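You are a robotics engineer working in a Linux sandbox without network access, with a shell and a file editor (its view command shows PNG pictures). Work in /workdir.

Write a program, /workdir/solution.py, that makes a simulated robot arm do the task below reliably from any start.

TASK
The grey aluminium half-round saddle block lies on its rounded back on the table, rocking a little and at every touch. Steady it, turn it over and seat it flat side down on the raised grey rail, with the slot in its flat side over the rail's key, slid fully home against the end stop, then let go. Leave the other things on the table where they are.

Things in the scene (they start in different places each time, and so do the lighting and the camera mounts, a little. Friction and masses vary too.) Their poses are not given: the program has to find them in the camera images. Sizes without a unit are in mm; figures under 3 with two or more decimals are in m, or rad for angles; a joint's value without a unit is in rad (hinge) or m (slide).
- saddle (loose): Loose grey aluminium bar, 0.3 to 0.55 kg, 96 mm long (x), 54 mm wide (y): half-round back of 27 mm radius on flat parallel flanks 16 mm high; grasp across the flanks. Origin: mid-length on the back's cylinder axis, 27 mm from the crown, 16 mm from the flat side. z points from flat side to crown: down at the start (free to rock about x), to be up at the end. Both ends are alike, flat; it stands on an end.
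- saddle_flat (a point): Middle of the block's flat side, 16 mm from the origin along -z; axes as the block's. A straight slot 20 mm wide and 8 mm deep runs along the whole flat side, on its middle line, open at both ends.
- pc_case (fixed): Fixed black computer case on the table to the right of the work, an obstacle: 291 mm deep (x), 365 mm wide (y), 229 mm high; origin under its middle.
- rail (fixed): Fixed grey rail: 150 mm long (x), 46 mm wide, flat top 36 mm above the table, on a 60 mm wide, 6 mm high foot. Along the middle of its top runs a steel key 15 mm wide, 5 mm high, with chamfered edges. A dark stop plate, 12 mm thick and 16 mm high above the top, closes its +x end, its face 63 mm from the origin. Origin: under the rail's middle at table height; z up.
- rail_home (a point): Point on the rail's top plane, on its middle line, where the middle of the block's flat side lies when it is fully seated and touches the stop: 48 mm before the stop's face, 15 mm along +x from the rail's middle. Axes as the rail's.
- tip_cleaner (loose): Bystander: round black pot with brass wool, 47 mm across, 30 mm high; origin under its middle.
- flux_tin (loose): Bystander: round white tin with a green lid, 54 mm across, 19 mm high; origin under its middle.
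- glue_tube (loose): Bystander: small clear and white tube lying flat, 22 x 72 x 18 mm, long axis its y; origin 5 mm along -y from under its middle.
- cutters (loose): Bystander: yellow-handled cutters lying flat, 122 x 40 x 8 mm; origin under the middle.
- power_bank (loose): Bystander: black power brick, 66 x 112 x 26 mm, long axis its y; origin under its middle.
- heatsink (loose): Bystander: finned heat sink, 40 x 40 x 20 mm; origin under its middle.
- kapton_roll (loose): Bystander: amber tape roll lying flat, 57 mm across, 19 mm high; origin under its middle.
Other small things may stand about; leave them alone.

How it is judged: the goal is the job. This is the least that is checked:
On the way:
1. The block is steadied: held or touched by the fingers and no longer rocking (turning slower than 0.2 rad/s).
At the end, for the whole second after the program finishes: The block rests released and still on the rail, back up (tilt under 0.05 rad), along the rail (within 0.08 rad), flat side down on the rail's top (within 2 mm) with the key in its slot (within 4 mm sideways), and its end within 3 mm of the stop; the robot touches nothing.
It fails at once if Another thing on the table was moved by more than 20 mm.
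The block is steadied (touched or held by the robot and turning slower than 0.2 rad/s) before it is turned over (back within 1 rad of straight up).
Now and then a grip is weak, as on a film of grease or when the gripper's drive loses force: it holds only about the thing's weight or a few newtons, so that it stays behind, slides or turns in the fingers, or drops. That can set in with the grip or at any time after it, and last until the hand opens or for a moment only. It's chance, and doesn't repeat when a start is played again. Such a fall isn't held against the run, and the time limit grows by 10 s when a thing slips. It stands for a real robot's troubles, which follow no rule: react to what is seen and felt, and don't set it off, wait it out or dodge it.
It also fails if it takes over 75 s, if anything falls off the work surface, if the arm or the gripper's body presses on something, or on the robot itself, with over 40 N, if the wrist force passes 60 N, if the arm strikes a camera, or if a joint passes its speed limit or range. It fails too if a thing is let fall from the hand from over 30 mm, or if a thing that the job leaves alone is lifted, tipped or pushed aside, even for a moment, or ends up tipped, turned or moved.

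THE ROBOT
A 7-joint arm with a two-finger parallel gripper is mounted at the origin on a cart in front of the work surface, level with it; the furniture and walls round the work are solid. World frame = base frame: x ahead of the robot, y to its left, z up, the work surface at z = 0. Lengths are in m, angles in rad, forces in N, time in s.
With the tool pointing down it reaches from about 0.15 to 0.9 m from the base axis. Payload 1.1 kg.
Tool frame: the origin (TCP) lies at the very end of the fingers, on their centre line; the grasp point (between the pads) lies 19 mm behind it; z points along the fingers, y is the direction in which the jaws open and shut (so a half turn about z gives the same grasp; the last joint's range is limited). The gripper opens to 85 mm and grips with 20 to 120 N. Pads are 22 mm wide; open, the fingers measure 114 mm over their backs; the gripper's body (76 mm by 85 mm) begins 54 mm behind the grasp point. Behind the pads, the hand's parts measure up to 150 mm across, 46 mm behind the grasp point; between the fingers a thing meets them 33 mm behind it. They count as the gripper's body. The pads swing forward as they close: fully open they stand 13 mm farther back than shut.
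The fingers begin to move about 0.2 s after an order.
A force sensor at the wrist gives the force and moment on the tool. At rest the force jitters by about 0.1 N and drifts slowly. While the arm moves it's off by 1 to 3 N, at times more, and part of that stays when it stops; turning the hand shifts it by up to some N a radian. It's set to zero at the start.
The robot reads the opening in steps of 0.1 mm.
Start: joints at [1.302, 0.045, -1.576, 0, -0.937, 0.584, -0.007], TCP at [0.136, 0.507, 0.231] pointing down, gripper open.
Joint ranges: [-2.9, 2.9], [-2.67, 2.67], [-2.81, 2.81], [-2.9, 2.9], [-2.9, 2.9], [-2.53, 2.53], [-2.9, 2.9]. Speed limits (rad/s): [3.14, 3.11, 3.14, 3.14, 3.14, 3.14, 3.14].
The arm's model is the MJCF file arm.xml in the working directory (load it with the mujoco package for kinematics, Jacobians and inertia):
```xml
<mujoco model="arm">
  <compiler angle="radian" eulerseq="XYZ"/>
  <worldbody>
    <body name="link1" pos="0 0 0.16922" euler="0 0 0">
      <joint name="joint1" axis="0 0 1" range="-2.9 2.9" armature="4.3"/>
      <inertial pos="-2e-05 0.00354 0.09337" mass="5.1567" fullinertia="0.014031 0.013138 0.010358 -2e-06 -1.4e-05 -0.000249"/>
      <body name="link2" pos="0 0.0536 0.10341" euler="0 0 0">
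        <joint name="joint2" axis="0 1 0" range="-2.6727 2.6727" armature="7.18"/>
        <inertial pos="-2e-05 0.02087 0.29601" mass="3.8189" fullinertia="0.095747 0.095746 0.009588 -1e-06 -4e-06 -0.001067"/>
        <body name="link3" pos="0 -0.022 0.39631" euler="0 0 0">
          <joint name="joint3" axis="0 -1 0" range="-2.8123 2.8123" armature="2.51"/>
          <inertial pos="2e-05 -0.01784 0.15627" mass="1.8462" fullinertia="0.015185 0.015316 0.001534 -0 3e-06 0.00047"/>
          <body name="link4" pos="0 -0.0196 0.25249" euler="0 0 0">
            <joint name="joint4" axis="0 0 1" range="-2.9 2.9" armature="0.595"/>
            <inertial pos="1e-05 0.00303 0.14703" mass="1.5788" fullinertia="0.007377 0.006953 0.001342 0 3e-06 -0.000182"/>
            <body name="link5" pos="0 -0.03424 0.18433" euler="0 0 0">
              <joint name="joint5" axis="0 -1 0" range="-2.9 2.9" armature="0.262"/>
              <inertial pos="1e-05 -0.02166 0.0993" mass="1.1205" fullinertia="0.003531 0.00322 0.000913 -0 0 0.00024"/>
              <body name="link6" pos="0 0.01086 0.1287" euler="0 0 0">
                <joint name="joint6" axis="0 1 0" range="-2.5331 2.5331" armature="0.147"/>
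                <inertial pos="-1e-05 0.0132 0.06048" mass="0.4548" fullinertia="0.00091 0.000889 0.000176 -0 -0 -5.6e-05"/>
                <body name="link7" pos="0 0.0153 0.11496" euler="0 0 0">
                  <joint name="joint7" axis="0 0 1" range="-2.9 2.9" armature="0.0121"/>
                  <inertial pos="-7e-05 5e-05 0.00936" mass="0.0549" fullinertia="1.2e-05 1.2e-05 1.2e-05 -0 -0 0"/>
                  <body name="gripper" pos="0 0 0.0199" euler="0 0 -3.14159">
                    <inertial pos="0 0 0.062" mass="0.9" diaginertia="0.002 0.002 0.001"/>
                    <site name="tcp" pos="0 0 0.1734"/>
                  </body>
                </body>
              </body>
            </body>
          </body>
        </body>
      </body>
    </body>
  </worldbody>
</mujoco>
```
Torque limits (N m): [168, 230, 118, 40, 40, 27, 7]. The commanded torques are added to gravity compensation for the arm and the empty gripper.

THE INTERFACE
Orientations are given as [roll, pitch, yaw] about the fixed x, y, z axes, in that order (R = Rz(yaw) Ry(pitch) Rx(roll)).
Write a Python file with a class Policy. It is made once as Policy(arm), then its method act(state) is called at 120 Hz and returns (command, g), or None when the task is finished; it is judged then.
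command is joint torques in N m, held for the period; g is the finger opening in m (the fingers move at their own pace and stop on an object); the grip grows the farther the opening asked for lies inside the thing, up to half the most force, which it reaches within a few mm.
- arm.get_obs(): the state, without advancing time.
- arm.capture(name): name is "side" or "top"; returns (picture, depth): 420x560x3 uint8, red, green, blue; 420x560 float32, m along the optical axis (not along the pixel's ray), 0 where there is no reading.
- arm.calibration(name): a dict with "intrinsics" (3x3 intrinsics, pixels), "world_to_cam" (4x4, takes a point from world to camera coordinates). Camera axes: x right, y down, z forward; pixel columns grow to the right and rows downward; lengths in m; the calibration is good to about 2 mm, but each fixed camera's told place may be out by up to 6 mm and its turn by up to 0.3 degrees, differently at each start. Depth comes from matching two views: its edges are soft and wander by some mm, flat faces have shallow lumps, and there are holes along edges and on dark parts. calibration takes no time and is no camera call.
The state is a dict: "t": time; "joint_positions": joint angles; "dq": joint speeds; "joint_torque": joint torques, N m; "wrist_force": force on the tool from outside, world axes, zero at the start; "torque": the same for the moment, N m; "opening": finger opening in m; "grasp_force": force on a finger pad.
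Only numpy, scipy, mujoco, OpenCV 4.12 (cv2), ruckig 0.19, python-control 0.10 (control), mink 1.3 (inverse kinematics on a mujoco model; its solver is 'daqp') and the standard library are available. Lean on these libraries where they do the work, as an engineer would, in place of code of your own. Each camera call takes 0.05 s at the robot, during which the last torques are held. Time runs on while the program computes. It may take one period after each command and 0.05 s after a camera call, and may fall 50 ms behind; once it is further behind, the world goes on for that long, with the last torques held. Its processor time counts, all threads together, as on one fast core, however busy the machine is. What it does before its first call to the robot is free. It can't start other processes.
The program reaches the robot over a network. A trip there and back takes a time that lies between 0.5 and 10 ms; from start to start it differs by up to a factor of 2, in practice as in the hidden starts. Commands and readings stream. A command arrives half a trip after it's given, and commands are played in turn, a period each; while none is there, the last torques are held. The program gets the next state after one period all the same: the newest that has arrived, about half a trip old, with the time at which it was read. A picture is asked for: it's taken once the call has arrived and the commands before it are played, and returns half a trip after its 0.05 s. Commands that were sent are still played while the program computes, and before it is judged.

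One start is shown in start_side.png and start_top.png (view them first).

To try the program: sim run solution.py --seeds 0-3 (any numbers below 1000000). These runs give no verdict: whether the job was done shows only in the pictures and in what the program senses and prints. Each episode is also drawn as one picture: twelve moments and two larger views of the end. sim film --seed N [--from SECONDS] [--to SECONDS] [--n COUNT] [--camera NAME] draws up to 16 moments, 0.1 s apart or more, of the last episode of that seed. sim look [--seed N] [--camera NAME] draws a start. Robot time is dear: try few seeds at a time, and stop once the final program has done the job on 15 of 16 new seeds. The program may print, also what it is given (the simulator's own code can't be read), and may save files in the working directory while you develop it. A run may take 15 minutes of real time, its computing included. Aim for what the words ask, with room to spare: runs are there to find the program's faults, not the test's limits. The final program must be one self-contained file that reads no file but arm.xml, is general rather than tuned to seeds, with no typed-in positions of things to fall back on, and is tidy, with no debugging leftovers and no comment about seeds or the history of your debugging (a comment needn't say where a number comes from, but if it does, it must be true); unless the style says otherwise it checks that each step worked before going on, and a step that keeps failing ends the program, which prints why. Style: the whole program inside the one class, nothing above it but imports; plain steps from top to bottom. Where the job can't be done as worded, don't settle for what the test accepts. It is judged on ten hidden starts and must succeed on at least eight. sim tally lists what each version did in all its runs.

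View /workdir/start_side.png

View /workdir/start_top.png

```bash
cd /workdir; ls -la; sim --help; nproc; python -V; pip list 2>/dev/null
```

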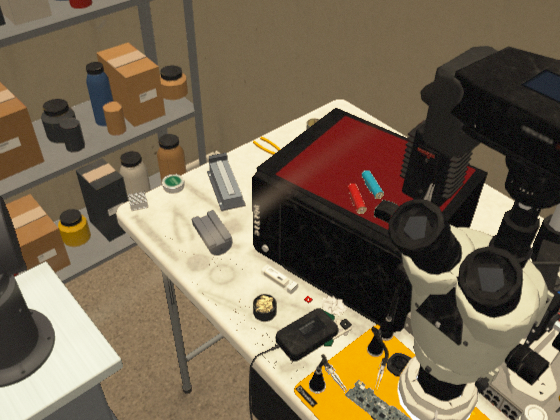

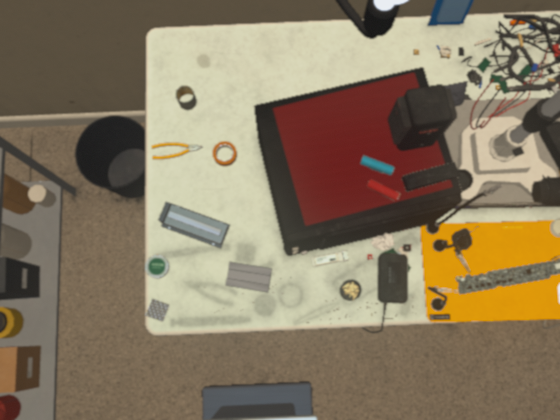

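```text
total 684
drwxr-xr-x  3 agent agent   4096 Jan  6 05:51 .
drwxr-xr-x 23 root  root    4096 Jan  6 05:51 ..
-rw-r--r--  1 agent agent   2405 Jan  1  1970 arm.xml
drwxr-xr-x  2 agent agent   4096 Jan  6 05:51 pics
-rw-r--r--  1 agent agent 410865 Jan  1  1970 start_side.png
-rw-r--r--  1 agent agent 270215 Jan  1  1970 start_top.png
usage: sim [-h] {run,look,film,tally} ...

positional arguments:
  {run,look,film,tally}

options:
  -h, --help            show this help message and exit
4
Python 3.13.15
```

```bash
cd /workdir; sim run --help; sim look --help; sim film --help; sim tally; ls pics
cat > cap.py <<'E'
import numpy as np, pickle, time, os
class Policy:
    def __init__(s, arm):
        s.arm=arm; s.n=0
    def act(s, st):
        if s.n==0:
            print(st)
            d={}
            for c in ('top','side'):
                d[c]=[s.arm.capture(c) for _ in range(4)]
                d[c+'_cal']=s.arm.calibration(c)
                print(d[c+'_cal'])
            print(s.arm.get_obs())
            os.makedirs('data',exist_ok=True)
            k=len(os.listdir('data'))
            pickle.dump(d,open(f'data/cap_{int(time.time()*1000)}.pkl','wb'))
        s.n+=1
        if s.n>3: return None
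        return -5*np.array(st['dq'])*np.array([10,10,5,1,1,.5,.05]),0.085
E
sim run cap.py --seeds 0-0
```

```text
usage: sim run [-h] [--seeds SEEDS] [--film] program

positional arguments:
  program

options:
  -h, --help     show this help message and exit
  --seeds SEEDS
  --film
usage: sim look [-h] [--seed SEED] [--camera CAMERA]

options:
  -h, --help       show this help message and exit
  --seed SEED
  --camera CAMERA
usage: sim film [-h] [--seed SEED] [--from START] [--to STOP] [--n N]
                [--camera CAMERA]

options:
  -h, --help       show this help message and exit
  --seed SEED
  --from START
  --to STOP
  --n N
  --camera CAMERA
no runs yet
seed 0: ran (1.73 s)
  peaks (forces smoothed over 0.04 s; joint_speed as a share of its limit): {'wrist_N': 0.07, 'joint_speed': 0.0}
  printed:
    {'t': 0.0, 'joint_positions': array([ 1.30149882e+00,  4.51924139e-02, -1.57653755e+00,  7.66733541e-05,
           -9.36927162e-01,  5.84395878e-01, -7.49764951e-03]), 'dq': array([-3.03435084e-03, -1.25799259e-03, -2.50123678e-03, -9.81343723e-05,
            1.42196487e-03,  4.64605450e-03,  4.60625886e-04]), 'joint_torque': array([-7.27129299e-03, -2.29383141e+01,  2.13946942e+01, -6.87239046e-01,
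            1.52627672e+00,  3.34141756e-03,  7.16587116e-03]), 'wrist_force': array([0., 0., 0.]), 'torque': array([-0.00203113, -0.00131381, -0.00305514]), 'grasp_force': 0.0, 'opening': 0.085344}
    {'intrinsics': array([[590.40518175,   0.        , 278.86117957],
           [  0.        , 590.40518175, 211.61370774],
           [  0.        ,   0.        ,   1.        ]]), 'world_to_cam': array([[ 0.00259406, -0.99999398,  0.00230246, -0.06399721],
           [-0.98404149, -0.00296232, -0.1779145 ,  0.59641111],
           [ 0.17792025, -0.00180419, -0.98404326,  1.2656034 ],
           [ 0.        ,  0.        ,  0.        ,  1.        ]])}
    {'intrinsics': array([[596.59275116,   0.        , 280.35534947],
           [  0.        , 596.59275116, 210.19163956],
           [  0.        ,   0.        ,   1.        ]]), 'world_to_cam': array([[ 0.7282286 , -0.68508973, -0.01830766, -0.48052707],
           [-0.47513706, -0.48544393, -0.7338862 ,  0.27250938],
           [ 0.49389056,  0.54313557, -0.67902568,  1.11513151],
           [ 0.        ,  0.        ,  0.        ,  1.        ]])}
    {'t': 0.4083, 'joint_positions': array([ 1.30150194e+00,  4.51953664e-02, -1.57654301e+00,  7.76915323e-05,
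           -9.36928249e-01,  5.84398229e-01, -7.49833251e-03]), 'dq': array([ 0.00022291, -0.00320781,  0.00221584,  0.00154221, -0.00044107,
            0.00160019,  0.00041497]), 'joint_torque': array([ 2.89913184e-03, -2.29624197e+01,  2.14003595e+01, -6.79182395e-01,
            1.58081618e+00, -1.66677455e-04,  4.05496022e-03]), 'wrist_force': array([-0.09266208, -0.08904909, -0.03128322]), 'torque': array([-0.00309683,  0.00198817,  0.00768694]), 'grasp_force': 0.0, 'opening': 0.085344}
seed 0 drawn, picture: /workdir/pics/film_1_0.png
1 run
```

```bash
cd /workdir; sim run cap.py --seeds 1-11 | grep -E "^seed" ; ls data; sim tally
```

View /workdir/pics/film_1_0.png

```text
seed 1: ran (1.73 s)
seed 2: ran (1.73 s)
seed 3: ran (1.73 s)
seed 4: ran (1.73 s)
seed 5: ran (1.73 s)
seed 6: ran (1.73 s)
seed 7: ran (1.73 s)
seed 8: ran (1.73 s)
seed 9: ran (1.84 s, 0.11 s of it while the program computed)
seed 10: ran (1.73 s)
seed 11: ran (1.73 s)
seed 1 drawn, picture: /workdir/pics/film_12_1.png
seed 2 drawn, picture: /workdir/pics/film_12_2.png
seed 3 drawn, picture: /workdir/pics/film_12_3.png
seed 4 drawn, picture: /workdir/pics/film_12_4.png
seed 5 drawn, picture: /workdir/pics/film_12_5.png
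seed 6 drawn, picture: /workdir/pics/film_12_6.png
seed 7 drawn, picture: /workdir/pics/film_12_7.png
seed 8 drawn, picture: /workdir/pics/film_12_8.png
seed 9 drawn, picture: /workdir/pics/film_12_9.png
seed 10 drawn, picture: /workdir/pics/film_12_10.png
seed 11 drawn, picture: /workdir/pics/film_12_11.png
cap_1799214726821.pkl
cap_1799214756546.pkl
cap_1799214758761.pkl
cap_1799214758969.pkl
cap_1799214761305.pkl
cap_1799214768574.pkl
cap_1799214773644.pkl
cap_1799214775716.pkl
cap_1799214779402.pkl
cap_1799214785040.pkl
cap_1799214787382.pkl
cap_1799214789467.pkl
version 1, cap.py: 12 runs, on seeds 0-11; peak wrist force 0 N, highest fall 0 mm, largest shift of a thing to be left alone 0 mm
The program as it stands hasn't run.
```

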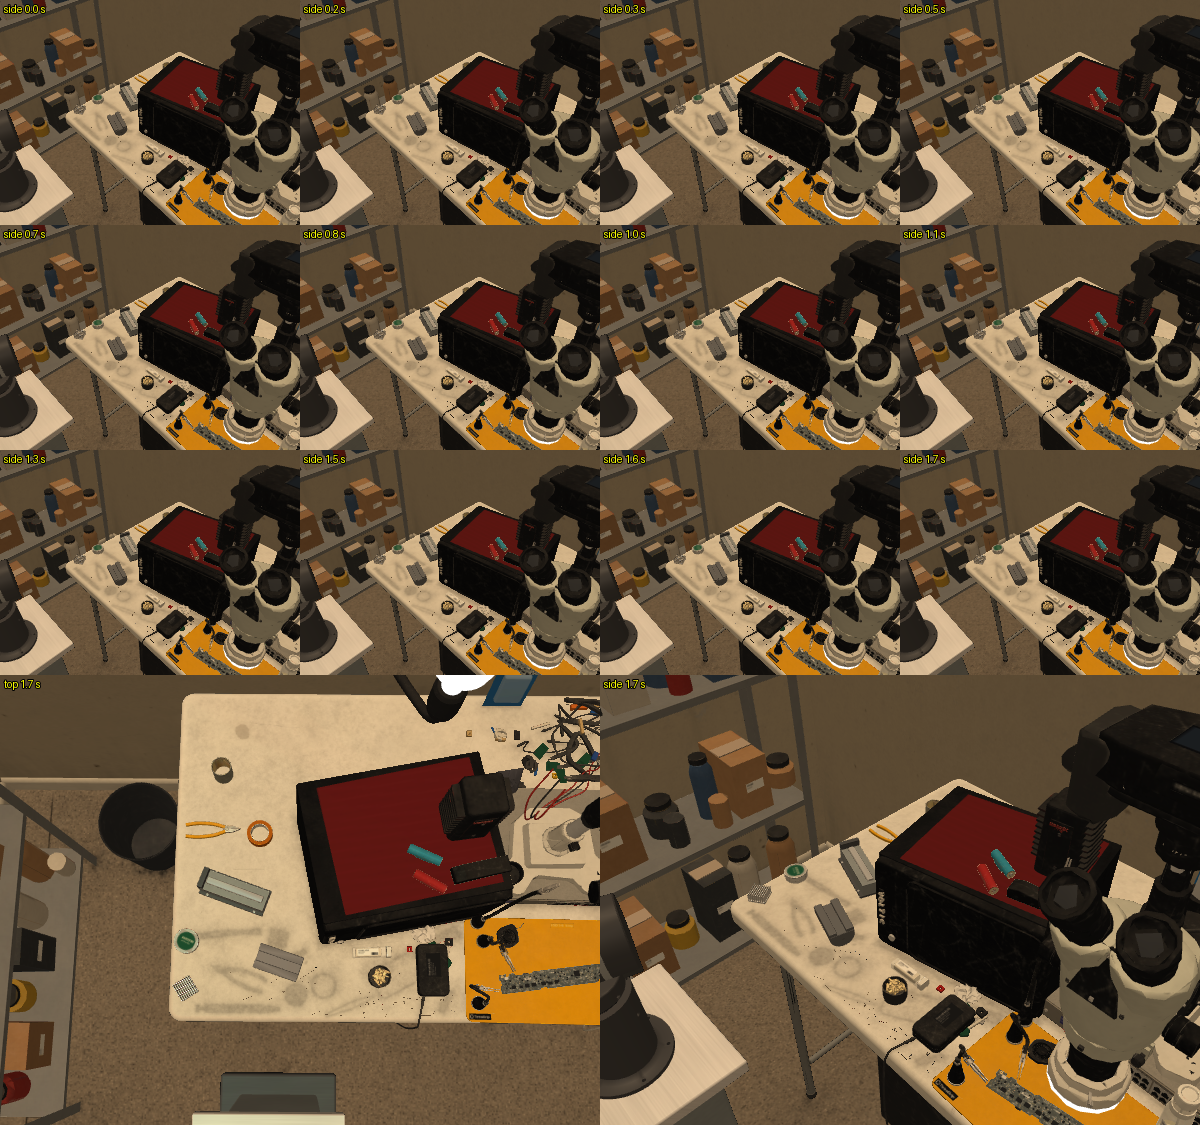

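```bash
cd /workdir; cat > viz.py <<'E'
import numpy as np, pickle, glob, cv2
def cloud(depth,cal):
    K=cal['intrinsics'];T=np.linalg.inv(cal['world_to_cam'])
    v,u=np.mgrid[:420,:560]
    p=np.stack([(u-K[0,2])/K[0,0]*depth,(v-K[1,2])/K[1,1]*depth,depth],-1)
    return p@T[:3,:3].T+T[:3,3]
def ortho(img,cal,z,x0=.15,x1=.75,y0=-.25,y1=.3,r=.001,interp=cv2.INTER_CUBIC):
    X,Y=np.meshgrid(np.arange(x1,x0,-r),np.arange(y1,y0,-r),indexing='ij')
    P=np.stack([X,Y,X*0+z,X*0+1],-1)@cal['world_to_cam'].T
    uv=P[...,:3]@cal['intrinsics'].T
    return cv2.remap(img,(uv[...,0]/uv[...,2]).astype('f4'),(uv[...,1]/uv[...,2]).astype('f4'),interp)
def load(): return [pickle.load(open(f,'rb')) for f in sorted(glob.glob('data/cap*'))]
if __name__=='__main__':
    D=load()
    t=[ortho(d['top'][0][0],d['top_cal'],0.02,r=.0013) for d in D]
    cv2.imwrite('pics/o.png',np.vstack([np.hstack(t[i:i+4]) for i in (0,4,8)])[...,::-1])
    d=D[0];o=[]
    for c in('top','side'):
        print(np.linalg.inv(d[c+'_cal']['world_to_cam'])[:3,3])
        z=cloud(d[c][0][1],d[c+'_cal'])[...,2]
        h=cv2.applyColorMap(np.clip((z+.01)/.07*255,0,255).astype('u1'),cv2.COLORMAP_TURBO);h[d[c][0][1]==0]=0
        sl=(slice(130,340),slice(130,340)) if c=='top' else (slice(110,320),slice(100,310))
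        o.append(np.hstack([cv2.resize(a[sl],None,fx=3.5,fy=3.5,interpolation=cv2.INTER_NEAREST) for a in (d[c][0][0][...,::-1],h)]))
    cv2.imwrite('pics/h.png',np.vstack(o))
E
python viz.py
```

View /workdir/pics/o.png

View /workdir/pics/h.png

```text
[ 0.36188281 -0.05994667  1.35166602]
[-0.07134006 -0.80258372  0.94839648]
```

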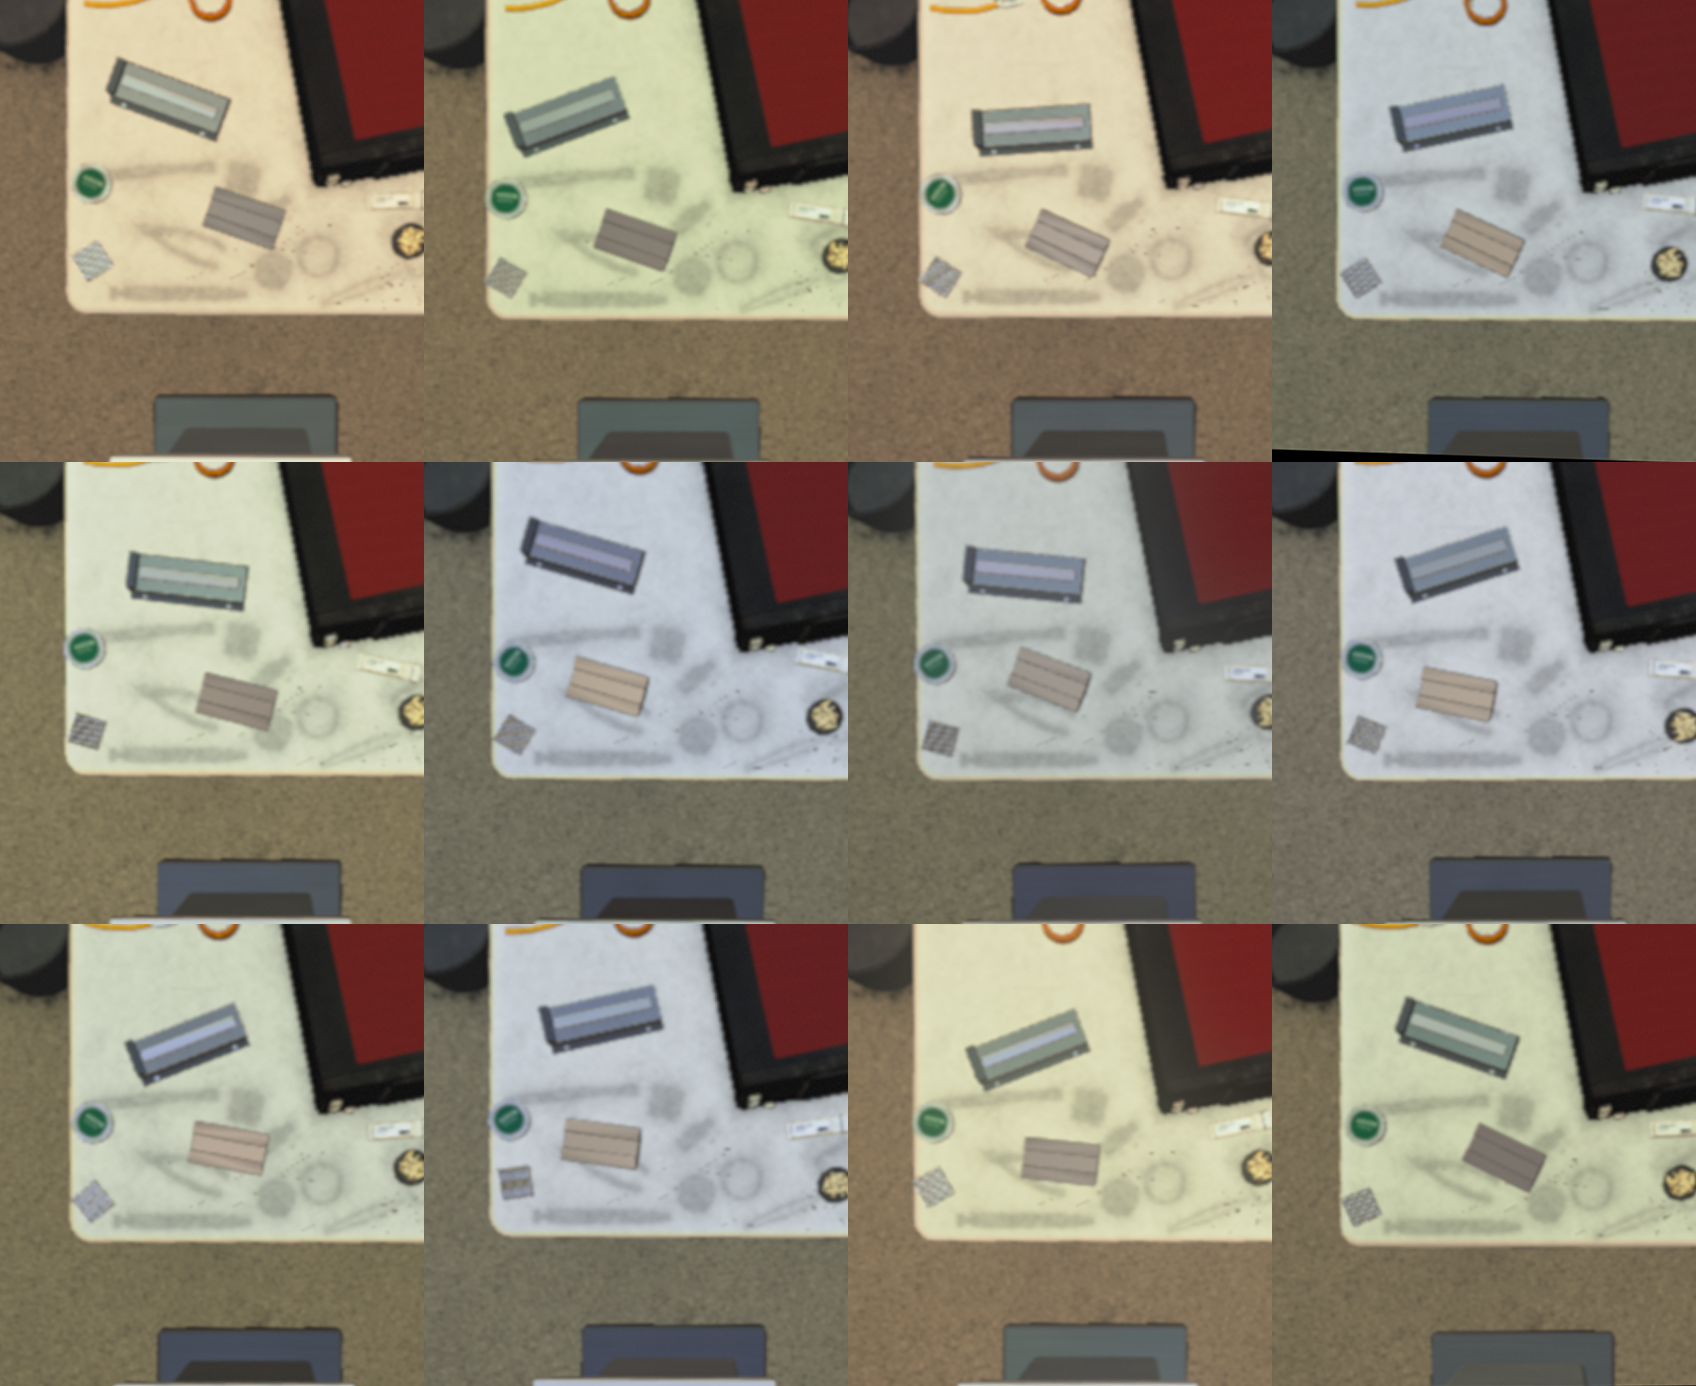

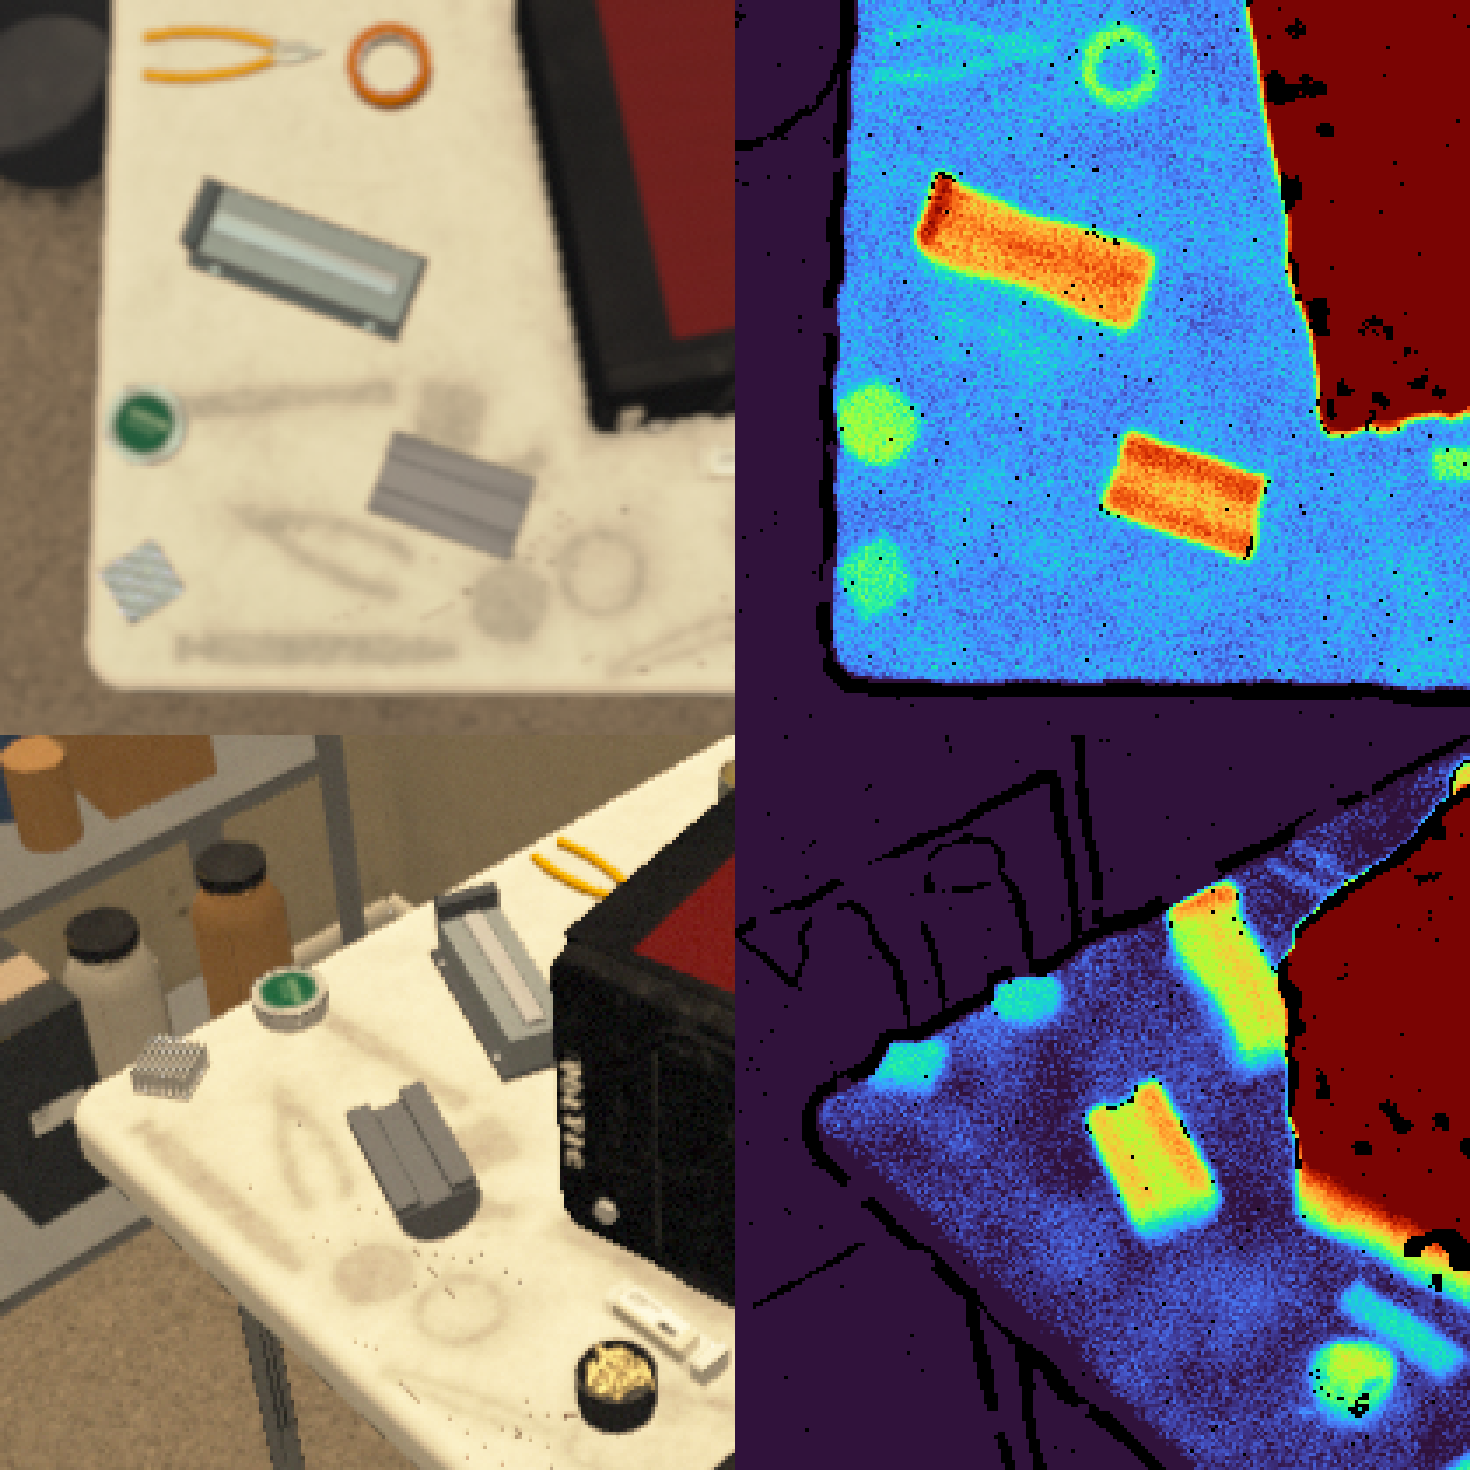

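```bash
cd /workdir; cat > v2.py <<'E'
from viz import *
D=load();d=D[0]
H=np.full((400,400),-1.)
for c in('top','side'):
    P=cloud(d[c][0][1],d[c+'_cal'])[d[c][0][1]>0]
    i=((1.4-P[:,0])/.005).astype(int);j=((1.2-P[:,1])/.005).astype(int);m=(i>=0)&(i<400)&(j>=0)&(j<400)
    np.maximum.at(H,(i[m],j[m]),P[m,2])
h=cv2.applyColorMap(np.clip((H+.1)/.7*255,0,255).astype('u1'),cv2.COLORMAP_TURBO);h[H==-1]=0
h=cv2.resize(h,None,fx=2.5,fy=2.5,interpolation=0)
for x in np.arange(0,1.3,.2): cv2.putText(h,'%.1f'%x,(0,int((1.4-x)*500)),0,.5,(255,255,255))
for y in np.arange(-.6,1.1,.2): cv2.putText(h,'|%.1f'%y,(int((1.2-y)*500),990),0,.5,(255,255,255))
cv2.imwrite('pics/h.png',h)
for d in D:
  s=''
  for c in('top','side'):
    Z=np.array([cloud(f[1],d[c+'_cal']) for f in d[c]]);ok=np.all([f[1]>0 for f in d[c]],0)
    P=Z.mean(0);m=ok&(abs(P[...,2])<.015)&(P[...,0]>.35)&(P[...,0]<1)&(abs(P[...,1])<.3)
    A=np.c_[P[m][:,:2]-[.5,.05],np.ones(m.sum())];k=np.linalg.lstsq(A,P[m][:,2],rcond=None)[0]
    s+=f"{c} plane {np.round(k*1e3,1)} res {np.std(P[m][:,2]-A@k)*1e3:.1f} temporal {Z[...,2].std(0,ddof=1)[m].mean()*1e3:.1f} imgnoise {np.std([f[0] for f in d[c]],0,ddof=1)[m].mean():.1f} | "
  print(s)
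E
python v2.py; python -c "
import mink,ruckig,mujoco;print(mujoco.__version__, dir(mink)); help(mink.solve_ik)"
```

View /workdir/pics/h.png

```text
top plane [-1.2 -1.1  4.1] res 2.5 temporal 2.8 imgnoise 0.3 | side plane [-1.3 -0.3 -4.9] res 5.0 temporal 2.1 imgnoise 1.3 | 
top plane [-2.8  1.8 -1.5] res 3.5 temporal 2.8 imgnoise 0.4 | side plane [-0.3 -2.2 -1. ] res 3.8 temporal 2.2 imgnoise 1.2 | 
top plane [-2.  -4.   3.4] res 2.5 temporal 2.8 imgnoise 0.4 | side plane [ 3.3 -5.8 -3.7] res 4.9 temporal 2.2 imgnoise 1.2 | 
top plane [-2.7  1.3 -4.7] res 4.0 temporal 2.8 imgnoise 0.4 | side plane [ 0.7 -0.6 -1.1] res 3.8 temporal 2.1 imgnoise 1.2 | 
top plane [1.5 2.2 3.8] res 2.5 temporal 2.8 imgnoise 0.3 | side plane [4.7 2.8 3.4] res 2.8 temporal 2.1 imgnoise 1.2 | 
top plane [-0.8  0.5  0.3] res 3.1 temporal 2.9 imgnoise 0.4 | side plane [3.4 0.8 2. ] res 3.0 temporal 2.1 imgnoise 1.0 | 
top plane [ 0.8 -0.8  3.8] res 2.5 temporal 2.8 imgnoise 0.4 | side plane [ 6.9 -1.8 -0.3] res 3.4 temporal 2.2 imgnoise 1.1 | 
top plane [ 1.8 -0.1 -1.8] res 3.5 temporal 2.8 imgnoise 0.4 | side plane [ 5.8 -1.2  0.3] res 3.5 temporal 2.0 imgnoise 1.1 | 
top plane [-2.  -1.3  2.6] res 2.7 temporal 2.8 imgnoise 0.4 | side plane [ 1.4 -1.5  0.2] res 3.4 temporal 2.1 imgnoise 1.4 | 
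top plane [-0.2 -1.8  2.1] res 2.8 temporal 2.8 imgnoise 0.4 | side plane [ 1.7 -0.4 -0.9] res 4.1 temporal 2.1 imgnoise 1.2 | 
top plane [-1.7  3.6 -1.1] res 3.5 temporal 2.9 imgnoise 0.4 | side plane [-1.  -0.3  2.3] res 3.1 temporal 2.1 imgnoise 1.2 | 
top plane [-4.2 -0.5  3.7] res 2.5 temporal 2.7 imgnoise 0.4 | side plane [ 4.1 -1.3  4. ] res 2.6 temporal 2.1 imgnoise 1.1 | 
3.10.0 ['AxisAlignTask', 'CollisionAvoidanceLimit', 'ComTask', 'Configuration', 'ConfigurationLimit', 'Constraint', 'DampingTask', 'DofFreezingTask', 'EqualityConstraintTask', 'FRAME_TO_ENUM', 'FRAME_TO_JAC_FUNC', 'FRAME_TO_POS_ATTR', 'FRAME_TO_XMAT_ATTR', 'FrameTask', 'FreeJointVelocityLimit', 'IntegrationTimestepNotSet', 'InvalidConstraint', 'InvalidDamping', 'InvalidFrame', 'InvalidGain', 'InvalidKeyframe', 'InvalidMocapBody', 'InvalidTarget', 'KineticEnergyRegularizationTask', 'Limit', 'LimitDefinitionError', 'LookAtTask', 'MatrixLieGroup', 'MinkError', 'NoSolutionFound', 'NotWithinConfigurationLimits', 'Objective', 'PostureTask', 'RelativeFrameTask', 'SE3', 'SO3', 'SUPPORTED_FRAMES', 'TargetNotSet', 'Task', 'TaskDefinitionError', 'UnsupportedFrame', 'VelocityLimit', '__builtins__', '__cached__', '__doc__', '__file__', '__loader__', '__name__', '__package__', '__path__', '__spec__', 'build_ik', 'configuration', 'constants', 'custom_configuration_vector', 'exceptions', 'get_body_geom_ids', 'get_body_joint_ids', 'get_freejoint_dims', 'get_subtree_body_ids', 'get_subtree_geom_ids', 'get_subtree_joint_ids', 'lie', 'limits', 'move_mocap_to_frame', 'solve_ik', 'tasks', 'utils']
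Help on function solve_ik in module mink.solve_ik:

solve_ik(
    configuration: mink.configuration.Configuration,
    tasks: Sequence[mink.tasks.task.BaseTask],
    dt: float,
    solver: str,
    damping: float = 1e-12,
    safety_break: bool = False,
    limits: Optional[Sequence[mink.limits.limit.Limit]] = None,
    constraints: Optional[Sequence[mink.tasks.task.Task]] = None,
    **kwargs
) -> numpy.ndarray
    Solve the differential inverse kinematics problem.

    Computes a velocity tangent to the current robot configuration. The computed
    velocity satisfies at (weighted) best the set of provided kinematic tasks.

    Args:
        configuration: Robot configuration.
        tasks: List of kinematic tasks.
        dt: Integration timestep in [s].
        solver: Backend quadratic programming (QP) solver.
        damping: Levenberg-Marquardt damping applied to all tasks. Higher values
            improve numerical stability but slow down task convergence. This
            value applies to all dofs, including floating-base coordinates.
        safety_break: If True, stop execution and raise an exception if
            the current configuration is outside limits. If False, print a
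            warning and continue execution.
        limits: List of limits to enforce. Set to empty list to disable. If None,
            defaults to a configuration limit.
        constraints: List of tasks to enforce as equality constraints. These tasks
            will be satisfied exactly rather than in a least-squares sense.
        kwargs: Keyword arguments to forward to the backend QP solver.

    Raises:
        NotWithinConfigurationLimits: If the current configuration is outside
            the joint limits and `safety_break` is True.
        NoSolutionFound: If the QP solver fails to find a solution.

    Returns:
        Velocity :math:`v` in tangent space.
```

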